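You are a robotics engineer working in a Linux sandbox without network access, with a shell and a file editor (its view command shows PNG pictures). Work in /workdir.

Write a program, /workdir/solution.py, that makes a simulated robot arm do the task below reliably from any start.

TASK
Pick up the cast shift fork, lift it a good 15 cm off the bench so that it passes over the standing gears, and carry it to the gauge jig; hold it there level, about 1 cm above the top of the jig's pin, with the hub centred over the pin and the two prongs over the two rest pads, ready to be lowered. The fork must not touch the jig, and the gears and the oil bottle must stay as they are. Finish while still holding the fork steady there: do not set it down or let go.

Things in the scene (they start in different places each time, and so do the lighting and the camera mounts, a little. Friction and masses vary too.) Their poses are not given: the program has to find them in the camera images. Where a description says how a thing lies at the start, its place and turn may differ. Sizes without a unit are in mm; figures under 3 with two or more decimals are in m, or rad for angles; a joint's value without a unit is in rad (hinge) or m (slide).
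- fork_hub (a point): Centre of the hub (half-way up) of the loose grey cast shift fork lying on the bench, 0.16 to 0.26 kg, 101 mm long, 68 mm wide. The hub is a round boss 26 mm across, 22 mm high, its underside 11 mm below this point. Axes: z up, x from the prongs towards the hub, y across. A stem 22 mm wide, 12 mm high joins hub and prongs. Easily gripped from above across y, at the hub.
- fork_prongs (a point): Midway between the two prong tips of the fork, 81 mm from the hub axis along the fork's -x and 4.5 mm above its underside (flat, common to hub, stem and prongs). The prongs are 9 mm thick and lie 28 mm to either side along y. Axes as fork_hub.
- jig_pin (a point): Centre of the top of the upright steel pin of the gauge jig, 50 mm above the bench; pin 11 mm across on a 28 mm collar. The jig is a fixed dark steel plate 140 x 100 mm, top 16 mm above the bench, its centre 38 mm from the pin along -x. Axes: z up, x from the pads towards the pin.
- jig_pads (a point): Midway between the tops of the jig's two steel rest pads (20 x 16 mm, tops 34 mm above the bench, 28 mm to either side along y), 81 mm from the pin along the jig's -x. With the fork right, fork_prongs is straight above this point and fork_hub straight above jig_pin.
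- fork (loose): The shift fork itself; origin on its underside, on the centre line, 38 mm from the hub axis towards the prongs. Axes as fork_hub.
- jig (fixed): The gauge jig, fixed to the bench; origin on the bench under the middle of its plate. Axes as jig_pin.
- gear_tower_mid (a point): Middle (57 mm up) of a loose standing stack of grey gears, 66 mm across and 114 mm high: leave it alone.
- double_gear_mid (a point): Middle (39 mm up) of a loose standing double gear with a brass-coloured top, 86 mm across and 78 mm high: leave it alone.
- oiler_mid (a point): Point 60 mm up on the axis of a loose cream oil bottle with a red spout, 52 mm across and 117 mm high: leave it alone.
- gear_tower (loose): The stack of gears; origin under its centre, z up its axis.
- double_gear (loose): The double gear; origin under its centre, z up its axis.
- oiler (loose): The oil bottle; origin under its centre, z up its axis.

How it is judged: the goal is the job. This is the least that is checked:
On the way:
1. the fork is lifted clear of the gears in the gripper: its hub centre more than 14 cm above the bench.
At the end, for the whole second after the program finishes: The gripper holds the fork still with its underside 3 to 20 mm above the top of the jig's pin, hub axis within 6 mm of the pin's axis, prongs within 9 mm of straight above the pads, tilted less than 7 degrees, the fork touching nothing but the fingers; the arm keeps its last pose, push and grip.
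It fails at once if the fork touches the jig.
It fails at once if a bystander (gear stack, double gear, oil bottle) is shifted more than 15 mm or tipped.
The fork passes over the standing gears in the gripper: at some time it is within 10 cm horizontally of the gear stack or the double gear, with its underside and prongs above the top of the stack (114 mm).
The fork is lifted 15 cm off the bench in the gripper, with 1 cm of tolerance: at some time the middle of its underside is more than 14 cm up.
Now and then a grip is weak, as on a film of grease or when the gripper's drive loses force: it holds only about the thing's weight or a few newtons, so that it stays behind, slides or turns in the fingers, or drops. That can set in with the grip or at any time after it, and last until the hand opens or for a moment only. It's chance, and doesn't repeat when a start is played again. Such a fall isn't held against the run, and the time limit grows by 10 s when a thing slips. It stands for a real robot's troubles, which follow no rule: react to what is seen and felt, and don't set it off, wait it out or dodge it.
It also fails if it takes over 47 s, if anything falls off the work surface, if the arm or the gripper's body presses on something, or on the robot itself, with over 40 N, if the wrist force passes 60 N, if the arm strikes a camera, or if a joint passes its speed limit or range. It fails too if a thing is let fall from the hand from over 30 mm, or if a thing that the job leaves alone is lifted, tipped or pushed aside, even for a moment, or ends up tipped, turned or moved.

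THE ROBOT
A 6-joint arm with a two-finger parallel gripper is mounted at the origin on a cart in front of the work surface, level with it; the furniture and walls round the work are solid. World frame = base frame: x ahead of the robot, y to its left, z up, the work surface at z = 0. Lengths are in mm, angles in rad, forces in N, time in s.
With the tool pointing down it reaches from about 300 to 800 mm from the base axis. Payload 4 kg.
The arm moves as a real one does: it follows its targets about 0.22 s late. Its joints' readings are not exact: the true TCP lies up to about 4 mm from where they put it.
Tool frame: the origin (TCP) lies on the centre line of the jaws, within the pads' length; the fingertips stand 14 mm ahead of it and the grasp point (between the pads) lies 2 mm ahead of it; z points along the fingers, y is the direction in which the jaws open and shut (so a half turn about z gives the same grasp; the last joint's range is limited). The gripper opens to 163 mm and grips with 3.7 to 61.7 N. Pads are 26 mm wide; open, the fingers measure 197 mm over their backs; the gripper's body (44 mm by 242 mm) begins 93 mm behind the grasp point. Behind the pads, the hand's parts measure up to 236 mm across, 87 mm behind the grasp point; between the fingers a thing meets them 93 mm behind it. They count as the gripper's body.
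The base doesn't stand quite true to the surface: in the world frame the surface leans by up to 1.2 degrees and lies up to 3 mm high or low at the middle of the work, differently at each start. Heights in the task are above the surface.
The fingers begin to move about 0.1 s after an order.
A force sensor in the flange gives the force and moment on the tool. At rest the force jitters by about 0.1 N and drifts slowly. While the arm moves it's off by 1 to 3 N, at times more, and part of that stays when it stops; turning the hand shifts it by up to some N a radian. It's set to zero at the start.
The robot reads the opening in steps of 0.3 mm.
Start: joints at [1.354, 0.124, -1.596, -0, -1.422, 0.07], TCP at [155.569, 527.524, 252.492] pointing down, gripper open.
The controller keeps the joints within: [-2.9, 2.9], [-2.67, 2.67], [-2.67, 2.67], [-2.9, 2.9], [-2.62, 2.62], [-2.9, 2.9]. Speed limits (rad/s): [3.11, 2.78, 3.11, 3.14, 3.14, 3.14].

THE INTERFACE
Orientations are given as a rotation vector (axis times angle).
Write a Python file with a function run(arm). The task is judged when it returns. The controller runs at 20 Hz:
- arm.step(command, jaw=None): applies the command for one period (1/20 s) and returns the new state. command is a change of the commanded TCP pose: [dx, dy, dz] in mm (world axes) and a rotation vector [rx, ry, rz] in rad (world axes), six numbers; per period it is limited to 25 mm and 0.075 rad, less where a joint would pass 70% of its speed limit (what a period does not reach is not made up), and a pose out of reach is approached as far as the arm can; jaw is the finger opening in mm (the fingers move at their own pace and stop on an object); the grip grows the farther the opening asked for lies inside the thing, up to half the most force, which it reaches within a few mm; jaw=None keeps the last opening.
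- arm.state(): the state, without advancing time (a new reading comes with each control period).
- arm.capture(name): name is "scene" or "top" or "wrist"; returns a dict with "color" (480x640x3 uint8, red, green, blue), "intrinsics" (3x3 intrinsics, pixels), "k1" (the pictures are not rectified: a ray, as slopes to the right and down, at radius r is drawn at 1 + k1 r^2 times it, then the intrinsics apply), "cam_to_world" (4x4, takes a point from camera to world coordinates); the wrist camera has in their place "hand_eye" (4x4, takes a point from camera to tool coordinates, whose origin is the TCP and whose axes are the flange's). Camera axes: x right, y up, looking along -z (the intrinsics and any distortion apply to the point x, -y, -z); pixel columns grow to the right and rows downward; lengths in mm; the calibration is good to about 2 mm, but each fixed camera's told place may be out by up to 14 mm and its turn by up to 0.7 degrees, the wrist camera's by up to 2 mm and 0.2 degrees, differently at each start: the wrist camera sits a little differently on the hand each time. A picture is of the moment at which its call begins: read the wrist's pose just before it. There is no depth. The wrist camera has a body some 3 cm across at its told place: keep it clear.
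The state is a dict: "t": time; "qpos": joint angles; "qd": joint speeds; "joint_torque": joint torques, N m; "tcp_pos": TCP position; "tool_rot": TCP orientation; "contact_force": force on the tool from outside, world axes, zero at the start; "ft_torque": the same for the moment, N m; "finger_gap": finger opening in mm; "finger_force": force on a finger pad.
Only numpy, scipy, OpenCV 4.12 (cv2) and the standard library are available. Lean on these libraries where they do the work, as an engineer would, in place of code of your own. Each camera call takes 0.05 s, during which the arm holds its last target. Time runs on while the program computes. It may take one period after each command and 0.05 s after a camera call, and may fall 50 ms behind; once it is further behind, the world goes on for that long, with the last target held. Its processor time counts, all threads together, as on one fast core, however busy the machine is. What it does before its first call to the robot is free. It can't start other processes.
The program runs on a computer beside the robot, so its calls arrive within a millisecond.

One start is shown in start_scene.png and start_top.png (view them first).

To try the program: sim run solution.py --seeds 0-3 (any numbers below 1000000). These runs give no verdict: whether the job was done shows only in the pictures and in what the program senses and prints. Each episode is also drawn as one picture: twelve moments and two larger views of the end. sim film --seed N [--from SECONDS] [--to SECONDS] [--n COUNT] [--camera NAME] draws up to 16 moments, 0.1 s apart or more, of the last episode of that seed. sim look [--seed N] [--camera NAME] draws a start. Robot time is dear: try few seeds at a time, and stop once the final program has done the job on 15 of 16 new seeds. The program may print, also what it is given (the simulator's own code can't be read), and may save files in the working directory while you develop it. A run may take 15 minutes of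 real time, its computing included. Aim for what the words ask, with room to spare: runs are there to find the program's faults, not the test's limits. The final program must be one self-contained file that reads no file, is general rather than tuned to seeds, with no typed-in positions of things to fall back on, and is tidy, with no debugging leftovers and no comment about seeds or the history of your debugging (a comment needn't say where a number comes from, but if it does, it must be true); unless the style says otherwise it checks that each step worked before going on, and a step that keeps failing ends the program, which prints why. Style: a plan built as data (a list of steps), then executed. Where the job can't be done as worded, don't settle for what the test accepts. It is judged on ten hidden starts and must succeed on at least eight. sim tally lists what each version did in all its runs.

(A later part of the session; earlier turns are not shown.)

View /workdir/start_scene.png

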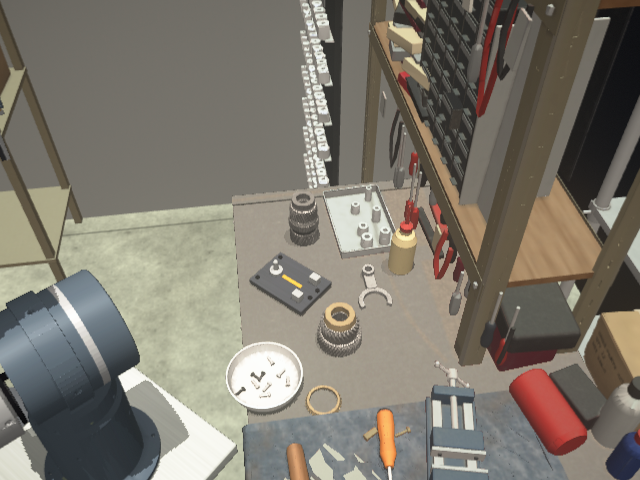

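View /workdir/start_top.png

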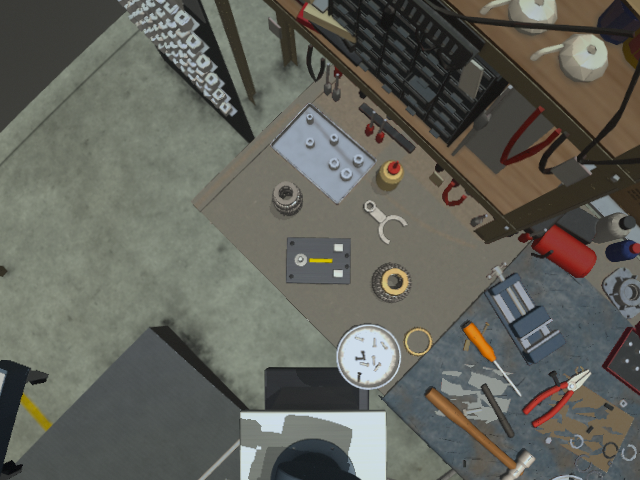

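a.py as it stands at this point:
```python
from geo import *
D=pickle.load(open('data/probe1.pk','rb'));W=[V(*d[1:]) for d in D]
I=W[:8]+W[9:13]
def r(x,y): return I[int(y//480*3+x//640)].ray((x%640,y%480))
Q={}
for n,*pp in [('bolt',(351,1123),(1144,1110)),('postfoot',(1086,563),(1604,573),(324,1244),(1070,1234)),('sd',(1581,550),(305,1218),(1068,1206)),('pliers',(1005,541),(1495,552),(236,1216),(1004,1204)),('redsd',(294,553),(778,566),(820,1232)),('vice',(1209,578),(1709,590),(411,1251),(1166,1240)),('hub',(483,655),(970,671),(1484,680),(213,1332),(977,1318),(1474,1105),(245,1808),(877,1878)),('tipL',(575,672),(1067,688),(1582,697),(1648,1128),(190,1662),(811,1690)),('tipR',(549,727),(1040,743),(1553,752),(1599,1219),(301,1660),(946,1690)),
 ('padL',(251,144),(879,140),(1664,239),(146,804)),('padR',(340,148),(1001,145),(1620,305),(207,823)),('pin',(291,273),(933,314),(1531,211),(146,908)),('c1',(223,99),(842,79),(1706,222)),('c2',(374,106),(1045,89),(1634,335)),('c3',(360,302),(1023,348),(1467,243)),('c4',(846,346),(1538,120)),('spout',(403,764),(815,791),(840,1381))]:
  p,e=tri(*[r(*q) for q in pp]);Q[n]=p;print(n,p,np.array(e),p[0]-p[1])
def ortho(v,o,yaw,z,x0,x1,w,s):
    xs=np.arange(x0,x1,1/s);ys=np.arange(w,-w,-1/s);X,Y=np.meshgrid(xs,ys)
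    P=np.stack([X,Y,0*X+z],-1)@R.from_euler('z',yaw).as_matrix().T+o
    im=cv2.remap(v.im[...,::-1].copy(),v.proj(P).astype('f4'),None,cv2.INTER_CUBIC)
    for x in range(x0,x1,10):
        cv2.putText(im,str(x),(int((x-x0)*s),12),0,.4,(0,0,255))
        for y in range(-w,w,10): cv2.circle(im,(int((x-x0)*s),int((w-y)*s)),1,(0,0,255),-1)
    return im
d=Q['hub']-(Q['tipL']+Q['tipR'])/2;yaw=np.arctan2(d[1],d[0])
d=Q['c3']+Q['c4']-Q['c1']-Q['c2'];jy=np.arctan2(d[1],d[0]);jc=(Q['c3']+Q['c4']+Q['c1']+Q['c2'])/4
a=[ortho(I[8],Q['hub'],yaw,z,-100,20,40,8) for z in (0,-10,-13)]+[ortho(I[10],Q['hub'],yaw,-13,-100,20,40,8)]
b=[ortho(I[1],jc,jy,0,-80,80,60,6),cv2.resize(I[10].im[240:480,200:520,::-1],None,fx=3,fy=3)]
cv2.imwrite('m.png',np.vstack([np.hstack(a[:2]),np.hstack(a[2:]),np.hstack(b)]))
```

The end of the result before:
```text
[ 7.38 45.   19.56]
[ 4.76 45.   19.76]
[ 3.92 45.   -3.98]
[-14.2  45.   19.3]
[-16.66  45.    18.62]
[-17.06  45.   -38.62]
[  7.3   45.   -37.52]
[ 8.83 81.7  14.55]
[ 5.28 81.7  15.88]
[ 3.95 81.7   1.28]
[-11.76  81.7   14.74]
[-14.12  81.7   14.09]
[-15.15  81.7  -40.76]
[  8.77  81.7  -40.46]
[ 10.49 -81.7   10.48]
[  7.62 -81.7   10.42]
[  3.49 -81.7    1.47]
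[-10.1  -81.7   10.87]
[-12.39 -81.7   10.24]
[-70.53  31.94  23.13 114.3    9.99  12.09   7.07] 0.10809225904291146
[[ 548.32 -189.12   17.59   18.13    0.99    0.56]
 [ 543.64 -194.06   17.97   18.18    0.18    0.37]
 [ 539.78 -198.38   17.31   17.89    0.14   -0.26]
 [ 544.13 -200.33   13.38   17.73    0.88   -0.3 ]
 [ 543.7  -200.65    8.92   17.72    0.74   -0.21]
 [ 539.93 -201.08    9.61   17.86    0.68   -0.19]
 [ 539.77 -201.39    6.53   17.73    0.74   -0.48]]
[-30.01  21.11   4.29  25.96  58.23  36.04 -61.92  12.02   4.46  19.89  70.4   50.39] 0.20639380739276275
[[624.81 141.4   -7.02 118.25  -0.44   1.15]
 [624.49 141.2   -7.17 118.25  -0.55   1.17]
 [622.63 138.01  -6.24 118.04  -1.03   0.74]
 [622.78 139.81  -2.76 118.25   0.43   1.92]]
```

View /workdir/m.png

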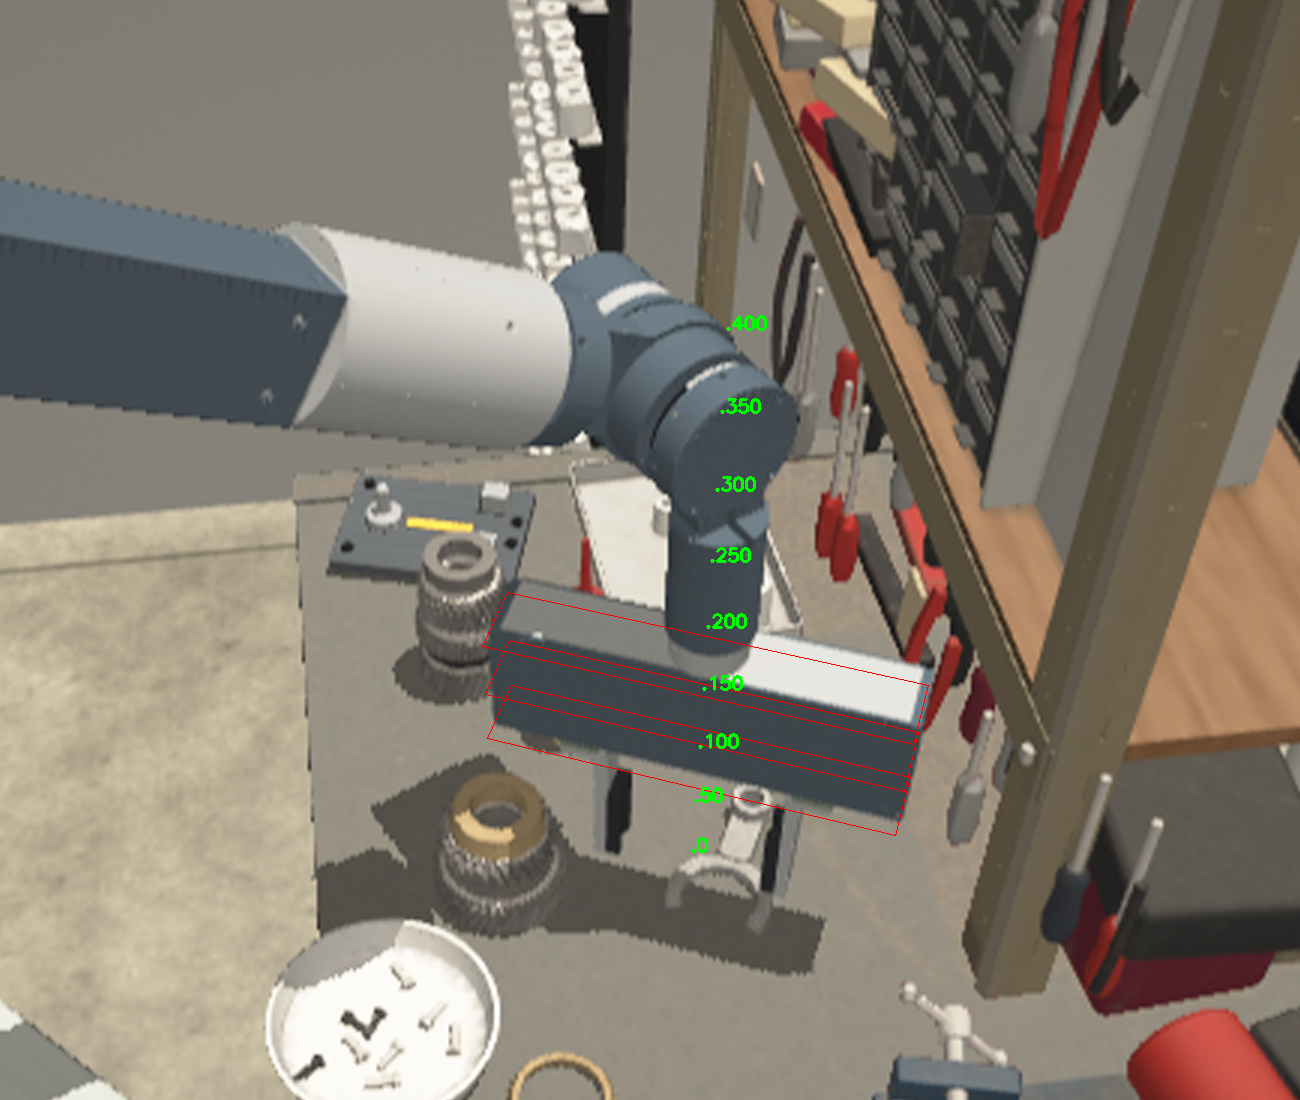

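```bash
cd /workdir; cat > solution.py <<'E'
"""Pick up the shift fork, carry it over the gears and hold it above the gauge jig.

The top camera finds everything roughly. The wrist camera then measures the jig, the fork on
the bench and the fork in the hand by fitting their outlines to the edges in the picture.
Poses are 4x4 matrices; lengths are in mm, angles in rad. The plan is at the end of the file.
"""
from collections import Counter, namedtuple

import cv2
import numpy as np
from scipy.ndimage import map_coordinates, uniform_filter1d
from scipy.optimize import least_squares
from scipy.spatial.transform import Rotation

PERIOD = 0.05

# The fork's frame lies on its underside under the hub axis, the jig's under its plate's middle.
FORK_MIDDLE = np.array([-38.0, 0.0, 0.0])
FORK_PRONGS = np.array([-81.0, 0.0, 0.0])
PIN_TOP = np.array([38.0, 0.0, 50.0])
HOLD_GAP = 11.0              # fork's underside above the top of the pin
CARRY_HEIGHT = 165.0         # fork's underside above the bench
SPOUT_HEIGHT = 185.0         # the oil bottle's spout stands well above its 117 mm body

# Bystanders as upright cylinders (radius, height).
BYSTANDER_SHAPES = {
    "gear stack": [(33, 114)],
    "double gear": [(43, 78)],
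    "oil bottle": [(26, 117), (16, SPOUT_HEIGHT)],
}

# Limits of the cell: the area searched, and the upright plane behind which the shelf stands.
WORK_AREA = ((280, 760), (-340, 320))
SHELF_NORMAL = np.array([1.0, -1.0, 0.0]) / np.sqrt(2)
SHELF_DISTANCE = 617.0

TRAVEL_Z = 220.0             # TCP height at which the fingertips clear everything on the bench
JIG_LOOK_Z = 145.0           # open fingers stay above the gear stack
FORK_LOOK_Z = 110.0          # open fingers stay above the double gear
FINGERTIP = 14.0
JAW_OPEN, JAW_APPROACH, JAW_SHUT = 163.0, 42.0, 0.0
WRIST_RANGE = 2.75           # usable range of the last joint
SHOULDER_OFFSET = 39.0       # sideways offset of the TCP from the plane of the arm
FIRM_GRIP = 15.0             # N on a pad


class StepFailed(Exception):
    """A step's own check did not pass."""


def require(condition, reason):
    if not condition:
        raise StepFailed(reason)


# ---------------------------------------------------------------- geometry

def pose(position=(0, 0, 0), yaw=0.0, pitch=0.0, roll=0.0):
    matrix = np.eye(4)
    matrix[:3, :3] = Rotation.from_euler("ZYX", [yaw, pitch, roll]).as_matrix()
    matrix[:3, 3] = position
    return matrix


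def transform(matrix, points):
    return np.asarray(points) @ matrix[:3, :3].T + matrix[:3, 3]


def at_height(matrix, z):
    moved = matrix.copy()
    moved[2, 3] = z
    return moved


def yaw_of(matrix):
    return np.arctan2(matrix[1, 0], matrix[0, 0])


def tilt_of(matrix):
    return np.arccos(np.clip(matrix[2, 2], -1, 1))


def wrap(angle):
    return (angle + np.pi) % (2 * np.pi) - np.pi


inverse = np.linalg.inv
norm = np.linalg.norm
POINT_DOWN = pose(roll=np.pi)


# ---------------------------------------------------------------- outlines
# An outline is rows of (point, level unit normal); the normal points from bright to dark.

def arc(x, y, z, radius, count, start=0.0, end=2 * np.pi):
    """Part of the rim of a bright disc."""
    angles = start + (np.arange(count) + 0.5) / count * (end - start)
    normals = np.c_[np.cos(angles), np.sin(angles), np.zeros(count)]
    return np.c_[normals * radius + (x, y, z), normals]


def polyline(corners, z, count):
    """Straight edges that are bright on their left, with `count` points on each."""
    rows = []
    for a, b in zip(np.array(corners[:-1], float), np.array(corners[1:], float)):
        dx, dy = (b - a) / norm(b - a)
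        rows += [[*(a + t * (b - a)), z, dy, -dx, 0] for t in np.linspace(0.2, 0.8, count)]
    return np.array(rows)


def rectangle(x0, x1, y0, y1, z, count):
    return polyline([(x0, y0), (x1, y0), (x1, y1), (x0, y1), (x0, y0)], z, count)


def dark(outline):
    return outline * (1, 1, 1, -1, -1, 1)


def both_sides(*outlines):
    half = np.vstack(outlines)
    return np.vstack([half, half * (1, -1, 1, 1, -1, 1)])


def fingertip_outline(gap):
    """The ends of the black, V-grooved pads, in the tool frame."""
    y = gap / 2
    return both_sides(polyline([(13, y + 7), (13, y)], FINGERTIP, 5),
                      polyline([(10.4, y), (0, y + 5.2), (-10.4, y)], FINGERTIP, 8))


FORK_OUTLINE = both_sides(
    arc(0, 0, 22, 12.7, 12, 0, 2.3),                     # hub
    dark(arc(0, 0, 22, 7.45, 8, 0, np.pi)),              # bore
    polyline([(-8, 10.5), (-47, 10.5)], 12, 10),         # stem
    arc(-74, 0, 9, 33.55, 20, 0.42, 1.97),               # prong, outside
    dark(arc(-74, 0, 9, 24.35, 20, 0, 1.97)),            # prong, inside
    polyline([(-87.8, 30.6), (-84.0, 22.2)], 9, 3))      # prong, tip
JIG_OUTLINE = np.vstack([
    rectangle(-30, 21, -4.2, 4.2, 16, 6),                # yellow stripe
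    arc(38, 0, 26, 14, 24),                              # collar
    both_sides(rectangle(-53, -33, 20, 36, 34, 6),       # rest pads
               dark(arc(58, 36, 19.5, 4.5, 10)),         # bolt heads
               dark(arc(-62, 12, 19.5, 4.5, 10)))])


# ---------------------------------------------------------------- vision

class View:
    """One picture, and the pose of its camera in the frame in which things are measured."""

    def __init__(self, shot, camera_pose):
        self.color = shot["color"].astype(np.float32)
        self.brightness = np.log(cv2.GaussianBlur(self.color.mean(2), (0, 0), 0.7) + 10)
        self.intrinsics, self.k1 = shot["intrinsics"], shot["k1"]
        self.to_camera = np.diag([1.0, -1, -1, 1]) @ inverse(camera_pose)
        self.unhidden = np.ones(self.brightness.shape, np.uint8)

    def project(self, points):
        local = transform(self.to_camera, points)
        slopes = local[..., :2] / local[..., 2:]
        slopes = slopes * (1 + self.k1 * (slopes ** 2).sum(-1, keepdims=True))
        return slopes @ self.intrinsics[:2, :2].T + self.intrinsics[:2, 2]

    def hide(self, corners):
        """Ignore the part of the picture covered by a convex body."""
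        hull = cv2.convexHull(self.project(corners).astype(np.int32))
        cv2.fillConvexPoly(self.unhidden, hull, 0)

    def plan_view(self, image, grid, z):
        """The image resampled on a grid of (x, y) at height z."""
        pixels = self.project(np.insert(grid, 2, z, axis=-1)).astype(np.float32)
        return cv2.remap(image, pixels, None, cv2.INTER_LINEAR, borderMode=cv2.BORDER_REPLICATE)


CELL = 1.5                   # grid spacing of plan views


def grid_over(area):
    return np.stack(np.meshgrid(*(np.arange(*span, CELL) for span in area), indexing="ij"), -1)


def sample(image, pixels, order=1):
    return map_coordinates(image, [pixels[..., 1], pixels[..., 0]], order=order)


def edge_scores(view, outline, grid, yaws):
    """For each yaw, a map of how well (up to 1) the outline matches at each grid point."""
    pad = int(norm(outline[:, :2], axis=1).max() / CELL) + 2
    slopes = {}
    for z in np.unique(outline[:, 2]):
        plan = cv2.GaussianBlur(view.plan_view(view.brightness, grid, z), (0, 0), 0.8)
        gradient = np.gradient(plan)
        slopes[z] = [np.pad(g / (np.hypot(*gradient) + 0.015), pad) for g in gradient]
    rows, columns = grid.shape[:2]
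    for yaw in yaws:
        turn = pose(yaw=yaw)
        cells = np.rint(transform(turn, outline[:, :3])[:, :2] / CELL).astype(int) + pad
        score = np.zeros((rows, columns), np.float32)
        for (i, j), z, normal in zip(cells, outline[:, 2], transform(turn, outline[:, 3:])):
            for slope, weight in zip(slopes[z], normal):
                cv2.scaleAdd(slope[i:i + rows, j:j + columns], -weight, score, score)
        yield score / len(outline)


def peak(score, grid):
    index = np.unravel_index(score.argmax(), score.shape)
    return score[index], grid[index]


def search(view, name, outline, near=None):
    """Rough pose of a thing lying flat on the bench, anywhere or near an expected pose."""
    if near is None:
        grid, yaws = grid_over(WORK_AREA), np.radians(np.arange(0, 360, 5))
    else:
        grid = grid_over([(c - 60, c + 60) for c in near[:2, 3]])
        yaws = yaw_of(near) + np.radians(np.arange(-21, 22, 3))
    peaks = [(*peak(score, grid), yaw)
             for yaw, score in zip(yaws, edge_scores(view, outline[::2], grid, yaws))]
    score, place, yaw = max(peaks, key=lambda found: found[0])
    require(score > 0.4, f"the {name} is not to be seen (match {score:.2f})")
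    return pose((*place, 0), yaw)


def find_edges(view, outline, placed, reach):
    """Look up to `reach` pixels across the visible outline for the edge at each of its points.

    Returns the points with an edge, their edge pixels and normals, and the number visible.
    """
    points = outline[:, :3]
    pixels = view.project(transform(placed, points))
    along = view.project(transform(placed, points + np.cross((0, 0, 1), outline[:, 3:]))) - pixels
    across = view.project(transform(placed, points + outline[:, 3:])) - pixels
    along /= norm(along, axis=1, keepdims=True)
    across -= along * (across * along).sum(1, keepdims=True)
    across /= norm(across, axis=1, keepdims=True)
    offsets = np.linspace(-reach, reach, 41)
    step = across[:, None]
    line = pixels[:, None] + offsets[:, None] * step
    bright, dim = (np.exp(sample(view.brightness, line + side * step)) for side in (-0.8, 0.8))
    drop = (bright - dim) / bright.mean(1, keepdims=True)
    best = (drop * (1 - 0.4 * (offsets / reach) ** 2)).argmax(1)
    visible = sample(view.unhidden, line, order=0).all(1)
    rows = np.flatnonzero(visible & (drop.max(1) > 0.03) & (np.abs(offsets[best]) < reach))
    return points[rows], line[rows, best[rows]], across[rows], visible.sum()


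def fit(view, outline, guess, shift, yaw, tilt):
    """Refine a pose that is thought good to about the given shift, yaw and tilt.

    Returns the pose and the share of the visible outline that lies on edges.
    """
    spread = np.array([shift, shift, shift, yaw, tilt, tilt])

    def placed(change):
        scaled = change * spread
        return guess @ pose(scaled[:3], *scaled[3:])

    def misses(change):
        return ((view.project(transform(placed(change), points)) - edges) * normals).sum(1)

    def residuals(change):
        cap = reach / 4
        return np.r_[cap * np.arctan(misses(change) / cap), 0.7 * change]

    change = np.zeros(6)
    for reach in (9, 6, 4, 2.5, 2.5):
        points, edges, normals, visible = find_edges(view, outline, placed(change), reach)
        change = least_squares(residuals, change, method="lm", ftol=1e-4).x
    return placed(change), (np.abs(misses(change)) < 1).sum() / max(visible, 25)


def measure(view, name, outline, guess):
    """Exact pose of a thing on the bench."""
    found, support = fit(view, outline, guess, shift=8, yaw=0.1, tilt=0.015)
    require(support > 0.55, f"the {name}'s outline does not fit the picture ({support:.0%})")
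    return found


def ring_mean(image, inner, outer):
    """Mean of a plan view over a ring around each grid point."""
    half = int(outer / CELL)
    radius = CELL * np.hypot(*np.mgrid[-half:half + 1, -half:half + 1])
    kernel = ((radius >= inner) & (radius <= outer)).astype(np.float32)
    return cv2.filter2D(image.astype(np.float32), -1, kernel / kernel.sum())


def find_bystanders(view, taken):
    """Places (x, y) of the oil bottle and the gears, away from the places already taken."""
    grid = grid_over(WORK_AREA)
    red, green, blue = cv2.split(view.color + 5)
    is_red = (red > 1.7 * green).astype(np.float32)
    is_yellow = np.clip((np.minimum(red, green) / blue - 1.2) / 0.2, 0, 1) * (1 - is_red)

    def gear_top(z):
        outline = np.vstack([arc(0, 0, z, 27, 24), dark(arc(0, 0, z, 15.5, 24))])
        return next(edge_scores(view, outline, grid, [0]))

    scores = {
        "oil bottle": np.minimum(ring_mean(view.plan_view(is_red, grid, 125), 0, 11),
                                 ring_mean(view.plan_view(is_yellow, grid, 100), 18, 24)),
        "double gear": (gear_top(78) + ring_mean(view.plan_view(is_yellow, grid, 78), 18, 25)) / 2,
        "gear stack": gear_top(114),
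    }
    places = {}
    for name, score in scores.items():
        for place in [*taken, *places.values()]:
            score[norm(grid - place, axis=-1) < 50] = 0
        match, places[name] = peak(score, grid)
        require(match > 0.3, f"the {name} is not to be seen (match {match:.2f})")
    return places


# ---------------------------------------------------------------- choice of grip

Grip = namedtuple("Grip", "name tool_on_fork penalty")


def grip_at(name, x, tip_height, yaw, penalty):
    return Grip(name, pose((x, 0, tip_height + FINGERTIP), yaw) @ POINT_DOWN, penalty)


# The stem is best: it has flat sides next to the centre of mass. Where the hand has no room
# for that, the part of the round hub above the stem takes the jaws at any turn.
# At a yaw of pi the wrist camera is over the prongs and sees most of the fork.
GRIPS = [grip_at("stem", -26, 2.5, np.pi, 0), grip_at("stem", -26, 2.5, 0, 2)] + [
    grip_at("hub", 0, 13.5, np.pi + turn, 10 + 2 * abs(turn))
    for turn in np.radians(np.arange(-165, 181, 15))]

# Parts of the hand as (centre x, y; half size x, y; lowest height above the TCP), tool frame.
HAND_PARTS = [
    ((0, 0), (13, JAW_APPROACH / 2 + 17), -FINGERTIP),   # fingers
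    ((0, 0), (22, 121), 85),                             # body
    ((80, 16), (18, 18), 140),                           # camera
    ((0, 0), (55, 55), 250),                             # wrist
]
HAND_CORNERS = np.array([(x + i * dx, y + j * dy, 0) for (x, y), (dx, dy), _ in HAND_PARTS
                         for i in (-1, 1) for j in (-1, 1)])


def base_angle(position):
    """Angle of the first joint with the tool pointing down at this position."""
    return np.arctan2(position[1], position[0]) + np.arcsin(SHOULDER_OFFSET / norm(position[:2]))


def wrist_angle(tool):
    return wrap(base_angle(tool[:3, 3]) - yaw_of(tool))


def shelf_clearance(tool):
    return SHELF_DISTANCE - (transform(tool, HAND_CORNERS) @ SHELF_NORMAL).max()


def clearance(tool, bystanders):
    """Least distance from the downward hand to the shelf or a bystander."""
    gaps = [shelf_clearance(tool)]
    for name, place in bystanders.items():
        local = transform(inverse(tool), (*place, tool[2, 3]))[:2]
        for centre, half, above in HAND_PARTS:
            beside = norm(np.maximum(np.abs(local - centre) - half, 0))
            gaps += [max(beside - radius, tool[2, 3] + above - height)
                     for radius, height in BYSTANDER_SHAPES[name]]
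    return min(gaps)


def levelled(matrix):
    return pose(matrix[:3, 3], yaw_of(matrix))


def fork_goal(jig):
    return jig @ pose(PIN_TOP + (0, 0, HOLD_GAP))


def choose_grip(fork, jig, bystanders):
    """The best grip for picking the fork up and holding it at the jig, and the room it leaves."""
    options = []
    for grip in GRIPS:
        tools = [levelled(place) @ grip.tool_on_fork for place in (fork, fork_goal(jig))]
        if all(abs(wrist_angle(tool)) < WRIST_RANGE for tool in tools):
            options.append((grip, min(clearance(tool, bystanders) for tool in tools)))
    return max(options, key=lambda option: min(option[1], 16) - option[0].penalty)


# ---------------------------------------------------------------- the robot

def trajectory(waypoints, speed, turn_speed):
    """One tool pose per period along the waypoints, with soft starts, stops and corners.

    The hand turns within the last joint's range and gives way to the shelf as it turns.
    """
    knots = np.array([[*tool[:3, 3], wrist_angle(tool),
                       *Rotation.from_matrix((tool @ POINT_DOWN)[:3, :3]).as_euler("ZYX")[1:]]
                      for tool in waypoints])
    legs = np.diff(knots, axis=0)
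    turns = np.c_[legs[:, 3:], np.diff([base_angle(knot) - knot[3] for knot in knots])]
    durations = np.maximum(norm(legs[:, :3], axis=1) / speed, np.abs(turns).max(1) / turn_speed)
    times = np.r_[0, np.cumsum(durations + 1e-3)]
    ramp = 4
    ticks = PERIOD * np.arange(1 - ramp, np.ceil(times[-1] / PERIOD) + ramp + 1)
    path = np.column_stack([np.interp(ticks, times, column) for column in knots.T])
    path = uniform_filter1d(path, 2 * ramp + 1, axis=0, mode="nearest")
    first, last = (min(shelf_clearance(waypoints[end]), 15) for end in (0, -1))
    for knot, margin in zip(path, np.linspace(first, last, len(path))):
        tool = pose(knot[:3], base_angle(knot) - knot[3], *knot[4:]) @ POINT_DOWN
        tool[:3, 3] -= SHELF_NORMAL * max(0, margin - shelf_clearance(tool))
        yield tool


class Robot:
    def __init__(self, arm):
        self.arm = arm
        self.target = self.tool()
        self.camera_correction = np.eye(4)

    def read(self, key):
        return self.arm.state()[key]

    def tool(self):
        state = self.arm.state()
        return pose(state["tcp_pos"], *Rotation.from_rotvec(state["tool_rot"]).as_euler("ZYX"))

    def wait(self, seconds, jaw=None):
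        for _ in range(round(seconds / PERIOD)):
            self.arm.step(np.zeros(6), jaw)

    def move(self, *waypoints, speed=380.0, turn_speed=1.25, jaw=None, until=None):
        """Follow the waypoints; returns False if `until(state)` cut the move short."""
        for tool in trajectory([self.target, *waypoints], speed, turn_speed):
            turn = Rotation.from_matrix(tool[:3, :3] @ self.target[:3, :3].T).as_rotvec()
            state = self.arm.step(np.r_[tool[:3, 3] - self.target[:3, 3], turn], jaw)
            self.target = tool
            if until and until(state):
                return False
        return True

    def settle(self):
        """Let the arm come to rest; the next move then makes up for any following error."""
        self.wait(0.3)
        for _ in range(20):
            if np.abs(self.read("qd")).max() < 0.008:
                break
            self.wait(PERIOD)
        self.target = self.tool()

    def rise(self):
        if self.target[2, 3] < TRAVEL_Z - 5:
            self.move(at_height(self.target, TRAVEL_Z))

    def travel(self, tool):
        """Take the empty hand up and across to above a pose, opening it on the way."""
        self.rise()
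        above = at_height(tool, TRAVEL_Z)
        above[:3, 3] -= SHELF_NORMAL * max(0, 30 - shelf_clearance(above))
        self.move(above, jaw=JAW_OPEN)
        self.settle()

    def set_jaw(self, opening):
        """Order an opening and wait until the fingers stop."""
        self.wait(0.2, opening)
        for _ in range(15):
            before = self.read("finger_gap")
            self.wait(0.1)
            if abs(self.read("finger_gap") - before) < 0.5:
                break

    def top_view(self):
        shot = self.arm.capture("top")
        return View(shot, shot["cam_to_world"])

    def wrist_view(self, in_tool_frame=False):
        tool = np.eye(4) if in_tool_frame else self.tool()
        face = self.read("finger_gap") / 2
        shot = self.arm.capture("wrist")
        view = View(shot, tool @ self.camera_correction @ shot["hand_eye"])
        for side in (-1, 1):
            view.hide(transform(tool, [(x, side * y, z) for x in (-14, 14)
                                       for y in (face, face + 17) for z in (FINGERTIP, -85)]))
        view.hide(transform(tool, [(x, y, -89) for x in (0, 23) for y in (-60, 80)]))
        return view

    def calibrate_camera(self):
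        """Correct the wrist camera's told place by where it sees the fingertips."""
        outline = fingertip_outline(self.read("finger_gap"))
        shot = self.arm.capture("wrist")
        seen, support = fit(View(shot, shot["hand_eye"]), outline, np.eye(4), 3, 1e-3, 1e-3)
        if support > 0.7 and norm(seen[:3, 3]) < 6:
            self.camera_correction = inverse(seen)


# ---------------------------------------------------------------- steps

class Job:
    """What the steps know and hand on to each other."""

    def __init__(self, arm):
        self.robot = Robot(arm)
        self.home = self.robot.tool()
        self.fork = self.jig = None      # poses on the bench
        self.bystanders = {}
        self.grip = None
        self.grasp_pose = None           # of the tool, when it closed on the fork
        self.gripped = self.held = None  # fork in the tool frame: as gripped, and as last seen

    def shift_bystanders(self, shift):
        self.bystanders = {name: place + shift[:2] for name, place in self.bystanders.items()}


def survey(job):
    view = job.robot.top_view()
    job.jig = search(view, "jig", JIG_OUTLINE)
    job.fork = search(view, "fork", FORK_OUTLINE)
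    job.bystanders = find_bystanders(view, [job.jig[:2, 3], transform(job.fork, FORK_MIDDLE)[:2]])


def measure_jig(job):
    """Measure the jig from straight above the final pose, so that the arm's errors cancel."""
    robot, rough = job.robot, job.jig
    grip, _ = choose_grip(job.fork, rough, job.bystanders)
    robot.travel(fork_goal(rough) @ grip.tool_on_fork)
    robot.calibrate_camera()
    view = robot.wrist_view()
    job.jig = measure(view, "jig", JIG_OUTLINE, search(view, "jig", JIG_OUTLINE, rough))

    top_camera_error = job.jig[:3, 3] - rough[:3, 3]
    job.fork = pose(top_camera_error) @ job.fork
    job.shift_bystanders(top_camera_error)

    grip, room = choose_grip(job.fork, job.jig, job.bystanders)
    require(room > 0, "the hand has no room for any grip")
    robot.move(at_height(levelled(fork_goal(job.jig)) @ grip.tool_on_fork, TRAVEL_Z))
    robot.move(at_height(robot.target, job.jig[2, 3] + JIG_LOOK_Z))
    robot.settle()
    job.jig = measure(robot.wrist_view(), "jig", JIG_OUTLINE, levelled(job.jig))


def measure_fork(job):
    """Measure the fork from high up, settle on a grip, and measure again from close by."""
    robot = job.robot
    grip, _ = choose_grip(job.fork, job.jig, job.bystanders)
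    robot.travel(levelled(job.fork) @ grip.tool_on_fork)
    view = robot.wrist_view()
    job.fork = measure(view, "fork", FORK_OUTLINE, search(view, "fork", FORK_OUTLINE, job.fork))

    job.grip, room = choose_grip(job.fork, job.jig, job.bystanders)
    require(room > 2, "the hand has no room for any grip")
    robot.move(at_height(levelled(job.fork) @ job.grip.tool_on_fork, TRAVEL_Z))
    robot.move(at_height(robot.target, job.fork[2, 3] + FORK_LOOK_Z))
    robot.settle()
    job.fork = measure(robot.wrist_view(), "fork", FORK_OUTLINE, levelled(job.fork))
    require(abs(job.fork[2, 3]) < 15 and tilt_of(job.fork) < 0.08,
            "the fork does not lie flat on the bench")


def touch_guard(robot, limit):
    """A stop condition: the hand is pushed up by `limit` newtons more than now."""
    rest = robot.read("contact_force")[2]
    return lambda state: state["contact_force"][2] - rest > limit


def grip_lost(state):
    return state["finger_gap"] < 12 or state["finger_force"] < FIRM_GRIP


def check_hold(job):
    """Feel and see that the fork is still in the fingers as it was gripped."""
    require(not grip_lost(job.robot.arm.state()), "the grip is weak or empty")
    view = job.robot.wrist_view(in_tool_frame=True)
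    held, support = fit(view, FORK_OUTLINE, job.held, shift=2, yaw=0.05, tilt=0.04)
    require(support > 0.55, f"the fork is not seen where it was in the fingers ({support:.0%})")
    job.held = held
    slip = inverse(job.gripped) @ held
    pinch = job.grip.tool_on_fork[:3, 3]
    require(tilt_of(slip) < 0.1 and norm(transform(slip, pinch) - pinch) < 4,
            "the fork has slipped in the fingers")


def move_held(job, *waypoints, speed):
    arrived = job.robot.move(*waypoints, speed=speed, turn_speed=1.1, until=grip_lost)
    job.robot.settle()
    require(arrived, "the grip gave way")
    check_hold(job)


def grasp(job):
    robot = job.robot
    goal = levelled(job.fork) @ job.grip.tool_on_fork
    robot.set_jaw(JAW_APPROACH)
    free = robot.move(at_height(goal, goal[2, 3] + 24), speed=200, until=touch_guard(robot, 10))
    robot.settle()
    free = free and robot.move(goal, speed=50, until=touch_guard(robot, 6))
    require(free, "the hand met something on the way down")
    robot.settle()
    robot.set_jaw(JAW_SHUT)
    job.grasp_pose = robot.tool()
    job.gripped = job.held = inverse(job.grasp_pose) @ job.fork
    check_hold(job)
    job.gripped = job.held


def carry_route(job):
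    """Tool poses at carrying height: over the fork's place, over a gear, over the jig."""
    start, end = job.grasp_pose, fork_goal(job.jig) @ inverse(job.held)
    a, b = start[:2, 3], end[:2, 3]

    def over(place):
        share = norm(place - a) / (norm(place - a) + norm(place - b))
        wrist = (1 - share) * wrist_angle(start) + share * wrist_angle(end)
        tool = pose((*place, 0), base_angle(place) - wrist) @ POINT_DOWN
        return tool @ pose(-transform(job.held, FORK_MIDDLE))

    via = min((over(job.bystanders[name]) for name in ("gear stack", "double gear")),
              key=lambda tool: (max(0, 15 - shelf_clearance(tool)),
                                norm(tool[:2, 3] - a) + norm(tool[:2, 3] - b)))
    track = np.vstack([np.linspace(a, via[:2, 3]), np.linspace(via[:2, 3], b)])
    passes_spout = norm(track - job.bystanders["oil bottle"], axis=1).min() < 140
    lift_by = SPOUT_HEIGHT + 15 if passes_spout else CARRY_HEIGHT
    z = start[2, 3] + lift_by + max(0, job.jig[2, 3] - job.fork[2, 3])
    return [at_height(tool, z) for tool in (start, via, end)]


def lift_off(job):
    move_held(job, pose((0, 0, 15)) @ job.grasp_pose, speed=60)


def lift(job):
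    move_held(job, carry_route(job)[0], speed=220)


def carry(job):
    move_held(job, *carry_route(job)[1:], speed=250)


def lower(job):
    move_held(job, pose((0, 0, 25)) @ fork_goal(job.jig) @ inverse(job.held), speed=200)


def align(job):
    for _ in range(4):
        move_held(job, fork_goal(job.jig) @ inverse(job.held), speed=70)
        error = inverse(fork_goal(job.jig)) @ job.robot.tool() @ job.held
        hub, prongs = error[:3, 3], transform(error, FORK_PRONGS) - FORK_PRONGS
        if norm(hub) < 1.5 and norm(prongs) < 2.5:
            print(f"holding the fork by the {job.grip.name}, {HOLD_GAP + hub[2]:.1f} mm above the "
                  f"pin: hub off by {norm(hub[:2]):.1f} mm, prongs by {norm(prongs[:2]):.1f} mm")
            return
    raise StepFailed("the fork does not come to rest over the pin and the pads")


def put_back(job):
    """Set the fork down where it was picked up, if it is still in the fingers, and let go."""
    robot = job.robot
    if job.held is not None and robot.read("finger_gap") > 5:
        if norm(robot.target[:2, 3] - job.grasp_pose[:2, 3]) > 10:
            z = job.grasp_pose[2, 3] + TRAVEL_Z
            robot.move(at_height(robot.target, z), speed=220)
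            robot.move(at_height(job.grasp_pose, z), speed=250)
        robot.move(pose((0, 0, 15)) @ job.grasp_pose, speed=150, until=touch_guard(robot, 12))
        robot.move(job.grasp_pose, speed=40, until=touch_guard(robot, 8))
        robot.settle()
    job.held = None
    robot.set_jaw(JAW_APPROACH)
    robot.rise()


def find_fork_again(job):
    """Look under the hand first; failing that, clear the top camera's view and use it."""
    robot = job.robot
    robot.set_jaw(JAW_OPEN)
    try:
        view = robot.wrist_view()
        job.fork = measure(view, "fork", FORK_OUTLINE, search(view, "fork", FORK_OUTLINE))
    except StepFailed:
        robot.travel(job.home)
        job.fork = search(robot.top_view(), "fork", FORK_OUTLINE)


# ---------------------------------------------------------------- the plan

# When a step fails, its recovery actions are run and the plan goes on from `resume`.
Step = namedtuple("Step", "action recovery resume")
REGRASP = [put_back, find_fork_again]
PLAN = [
    Step(survey, [], survey),
    Step(measure_jig, [], measure_jig),
    Step(measure_fork, REGRASP, measure_fork),
    Step(grasp, REGRASP, measure_fork),
    Step(lift_off, REGRASP, measure_fork),
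    Step(lift, REGRASP, measure_fork),
    Step(carry, REGRASP, measure_fork),
    Step(lower, REGRASP, measure_fork),
    Step(align, REGRASP, measure_fork),
]
MAX_FAILURES = 3


def execute(plan, job):
    actions = [step.action for step in plan]
    failures = Counter()
    index, recovery = 0, []
    while index < len(plan):
        step = plan[index]
        try:
            for action in [*recovery, step.action]:
                action(job)
            index, recovery = index + 1, []
        except StepFailed as reason:
            print(f"{job.robot.read('t'):.1f} s: {action.__name__} failed: {reason}")
            failures[action] += 1
            if failures[action] == MAX_FAILURES:
                print(f"giving up: {action.__name__} failed {MAX_FAILURES} times")
                return
            index, recovery = actions.index(step.resume), step.recovery


def run(arm):
    cv2.setNumThreads(1)
    execute(PLAN, Job(arm))
E
cat > t1.py <<'E'
import solution as S, pickle, cv2, numpy as np, time, sys
cv2.setNumThreads(1)
np.set_printoptions(precision=2,suppress=True,linewidth=150)
D=pickle.load(open('data/probe0.pk','rb'));shot=dict(D[0][2]);T=[]
msgs=[];S.require=lambda c,r:msgs.append(r.split('(')[-1][6:-1])
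for i in range(int(sys.argv[1]),int(sys.argv[1])+40):
    im=cv2.imread(f'looks/top_{i}.png');shot['color']=im[...,::-1];v=S.View(shot,shot['cam_to_world']);t=time.time();msgs.clear()
    j=S.search(v,'jig',S.JIG_OUTLINE);f=S.search(v,'fork',S.FORK_OUTLINE);b=S.find_bystanders(v,[j[:2,3],S.transform(f,S.FORK_MIDDLE)[:2]]);t=time.time()-t
    S.find_bystanders(v,[j[:2,3],S.transform(f,S.FORK_MIDDLE)[:2],*b.values()])
    g,room=S.choose_grip(f,j,b);print(i,*msgs,round(t,2),g.name,round(np.degrees(S.yaw_of(g.tool_on_fork))),round(room),[round(S.clearance(p@S.GRIPS[0].tool_on_fork,b)) for p in (f,S.fork_goal(j))])
    im=im.copy()
    for P,O in((j,S.JIG_OUTLINE),(f,S.FORK_OUTLINE)):
        for u in v.project(S.transform(P,O[::2,:3])):im[round(u[1]),round(u[0])]=(0,0,255)
    for (n,p),c in zip(b.items(),[(255,0,0),(0,255,0),(255,0,255)]):cv2.circle(im,tuple(map(round,v.project(np.r_[p,S.BYSTANDER_SHAPES[n][0][1]]))),15,c)
    T.append(im[110:340,170:490])
cv2.imwrite('m.png',np.vstack([np.hstack(T[i:i+5]) for i in range(0,40,5)]))
from scipy.spatial.transform import Rotation as R
for n,s,c in D+pickle.load(open('data/probe1.pk','rb')):
    if n=='wrist':
        t=time.time();p,su=S.fit(S.View(c,c['hand_eye']),S.fingertip_outline(s['finger_gap']),np.eye(4),3,1e-3,1e-3);print(s['finger_gap'],p[:3,3],su,time.time()-t)
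E
python3 t1.py 1
```

View /workdir/m.png

```text
1 0.83 0.83 0.98 0.93 0.83 0.34 0.65 0.42 0.73 hub 120 38 [3, 48]
2 0.81 0.86 0.92 0.93 0.82 0.35 0.61 0.42 0.77 hub -105 44 [1, -16]
3 0.82 0.84 0.93 0.92 0.83 0.28 0.47 0.44 0.73 stem 180 24 [24, 49]
4 0.81 0.86 0.97 0.93 0.85 0.30 0.38 0.40 0.74 stem 180 31 [124, 31]
5 0.75 0.86 0.91 0.94 0.78 0.46 0.28 0.40 0.73 hub 165 19 [4, 115]
6 0.79 0.87 0.83 0.88 0.81 0.45 0.36 0.37 0.81 hub -150 33 [11, -16]
7 0.87 0.88 0.93 0.94 0.85 0.58 0.44 0.43 0.73 stem 180 7 [7, 104]
8 0.79 0.85 0.90 0.94 0.78 0.42 0.35 0.42 0.66 stem 180 48 [99, 48]
9 0.79 0.83 0.95 0.94 0.83 0.48 0.42 0.42 0.66 hub 165 19 [-6, 45]
10 0.77 0.84 0.91 0.93 0.80 0.49 0.57 0.40 0.81 hub -150 18 [-12, -15]
11 0.86 0.82 0.93 0.93 0.74 0.22 0.53 0.42 0.77 hub -150 43 [130, -7]
12 0.84 0.88 0.89 0.94 0.82 0.47 0.45 0.43 0.71 stem 0 -12 [-12, 104]
13 0.82 0.88 0.91 0.93 0.80 0.37 0.50 0.42 0.69 hub -150 20 [-3, 140]
14 0.87 0.87 0.93 0.93 0.87 0.25 0.58 0.40 0.73 hub -135 18 [-16, 48]
15 0.73 0.83 0.94 0.93 0.83 0.41 0.39 0.41 0.72 stem 180 9 [71, 9]
16 0.84 0.86 0.84 0.94 0.80 0.50 0.39 0.41 0.72 stem 180 12 [12, 96]
17 0.83 0.87 0.90 0.94 0.85 0.31 0.62 0.43 0.71 hub -150 24 [78, -9]
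18 0.78 0.85 0.92 0.93 0.79 0.26 0.58 0.41 0.69 stem 180 11 [11, 63]
19 0.75 0.85 0.91 0.94 0.85 0.24 0.55 0.41 0.75 hub -90 17 [-39, 104]
20 0.77 0.84 0.96 0.92 0.84 0.33 0.46 0.38 0.73 stem 180 38 [38, 39]
21 0.76 0.83 0.87 0.89 0.79 0.15 0.37 0.40 0.68 hub 165 32 [-12, 25]
22 0.75 0.82 0.88 0.94 0.81 0.22 0.29 0.40 0.69 hub -150 34 [-12, 67]
23 0.74 0.85 0.88 0.94 0.78 0.33 0.56 0.38 0.74 stem 180 45 [131, 45]
24 0.82 0.87 0.96 0.94 0.86 0.43 0.39 0.41 0.69 stem 180 -37 [-37, 72]
25 0.82 0.87 0.92 0.94 0.82 0.42 0.52 0.42 0.75 hub -105 44 [16, -8]
26 0.77 0.85 0.90 0.89 0.85 0.40 0.39 0.42 0.69 hub -150 31 [62, -16]
27 0.78 0.87 0.91 0.94 0.75 0.39 0.44 0.40 0.85 hub 165 35 [-3, 140]
28 0.81 0.89 0.95 0.90 0.86 0.48 0.47 0.42 0.81 hub -135 17 [-16, -11]
29 0.81 0.86 0.94 0.94 0.80 0.27 0.62 0.42 0.82 hub -165 17 [13, -16]
30 0.79 0.84 0.87 0.88 0.78 0.21 0.47 0.42 0.85 stem 180 13 [13, 42]
31 0.78 0.88 0.88 0.95 0.87 0.50 0.38 0.42 0.71 hub -120 27 [-12, 84]
32 0.83 0.86 0.92 0.91 0.82 0.45 0.43 0.41 0.73 stem 180 11 [11, 84]
33 0.83 0.86 0.90 0.88 0.80 0.20 0.45 0.40 0.72 stem 180 42 [42, 104]
34 0.81 0.87 0.92 0.94 0.86 0.48 0.31 0.40 0.81 stem 180 27 [43, 27]
35 0.78 0.86 0.91 0.92 0.86 0.42 0.47 0.42 0.78 hub -75 4 [-16, -1]
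36 0.73 0.86 0.91 0.94 0.86 0.37 0.30 0.40 0.8 stem 0 17 [78, 17]
37 0.86 0.84 0.97 0.93 0.76 0.26 0.48 0.41 0.85 hub 150 -1 [-16, 44]
38 0.79 0.81 0.94 0.93 0.78 0.35 0.35 0.41 0.79 hub -150 23 [-12, 24]
39 0.81 0.86 0.86 0.93 0.84 0.46 0.29 0.39 0.73 hub -165 18 [-12, 84]
40 0.83 0.88 0.94 0.92 0.88 0.23 0.43 0.43 0.75 hub 165 29 [42, 48]
163.35000000000002 [-3.09 -1.52 -0.66] 0.6428571428571429 0.0319058895111084
163.35000000000002 [-2.84 -1.36 -0.97] 0.6666666666666666 0.022323131561279297
163.35000000000002 [-2.79 -1.32 -1.02] 0.6666666666666666 0.021663427352905273
163.35000000000002 [-2.91 -1.14 -1.2 ] 0.6190476190476191 0.02644658088684082
26.125000000000004 [-3.56 -0.47  0.22] 0.7380952380952381 0.026798725128173828
163.35000000000002 [-2.99 -1.49 -0.73] 0.6666666666666666 0.026811599731445312
163.35000000000002 [-2.83 -1.35 -0.95] 0.6666666666666666 0.022177696228027344
163.35000000000002 [-3.19 -1.4  -0.43] 0.6904761904761905 0.030143022537231445
163.35000000000002 [-2.74 -1.24 -1.18] 0.5714285714285714 0.023073911666870117
163.35000000000002 [-2.71 -1.31 -0.82] 0.6904761904761905 0.02095627784729004
163.35000000000002 [-2.68 -1.41 -0.93] 0.5952380952380952 0.021306753158569336
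163.35000000000002 [-3.2  -1.65 -0.53] 0.6666666666666666 0.024718523025512695
163.35000000000002 [-2.77 -1.35 -1.03] 0.6904761904761905 0.021389007568359375
163.35000000000002 [-1.34 -0.94 -0.05] 0.5238095238095238 0.03481101989746094
163.35000000000002 [-2.73 -1.33 -0.95] 0.6904761904761905 0.020438671112060547
163.35000000000002 [-2.7  -1.33 -0.98] 0.6904761904761905 0.019333839416503906
89.92500000000001 [-3.39 -1.73  0.26] 0.8571428571428571 0.020050764083862305
```

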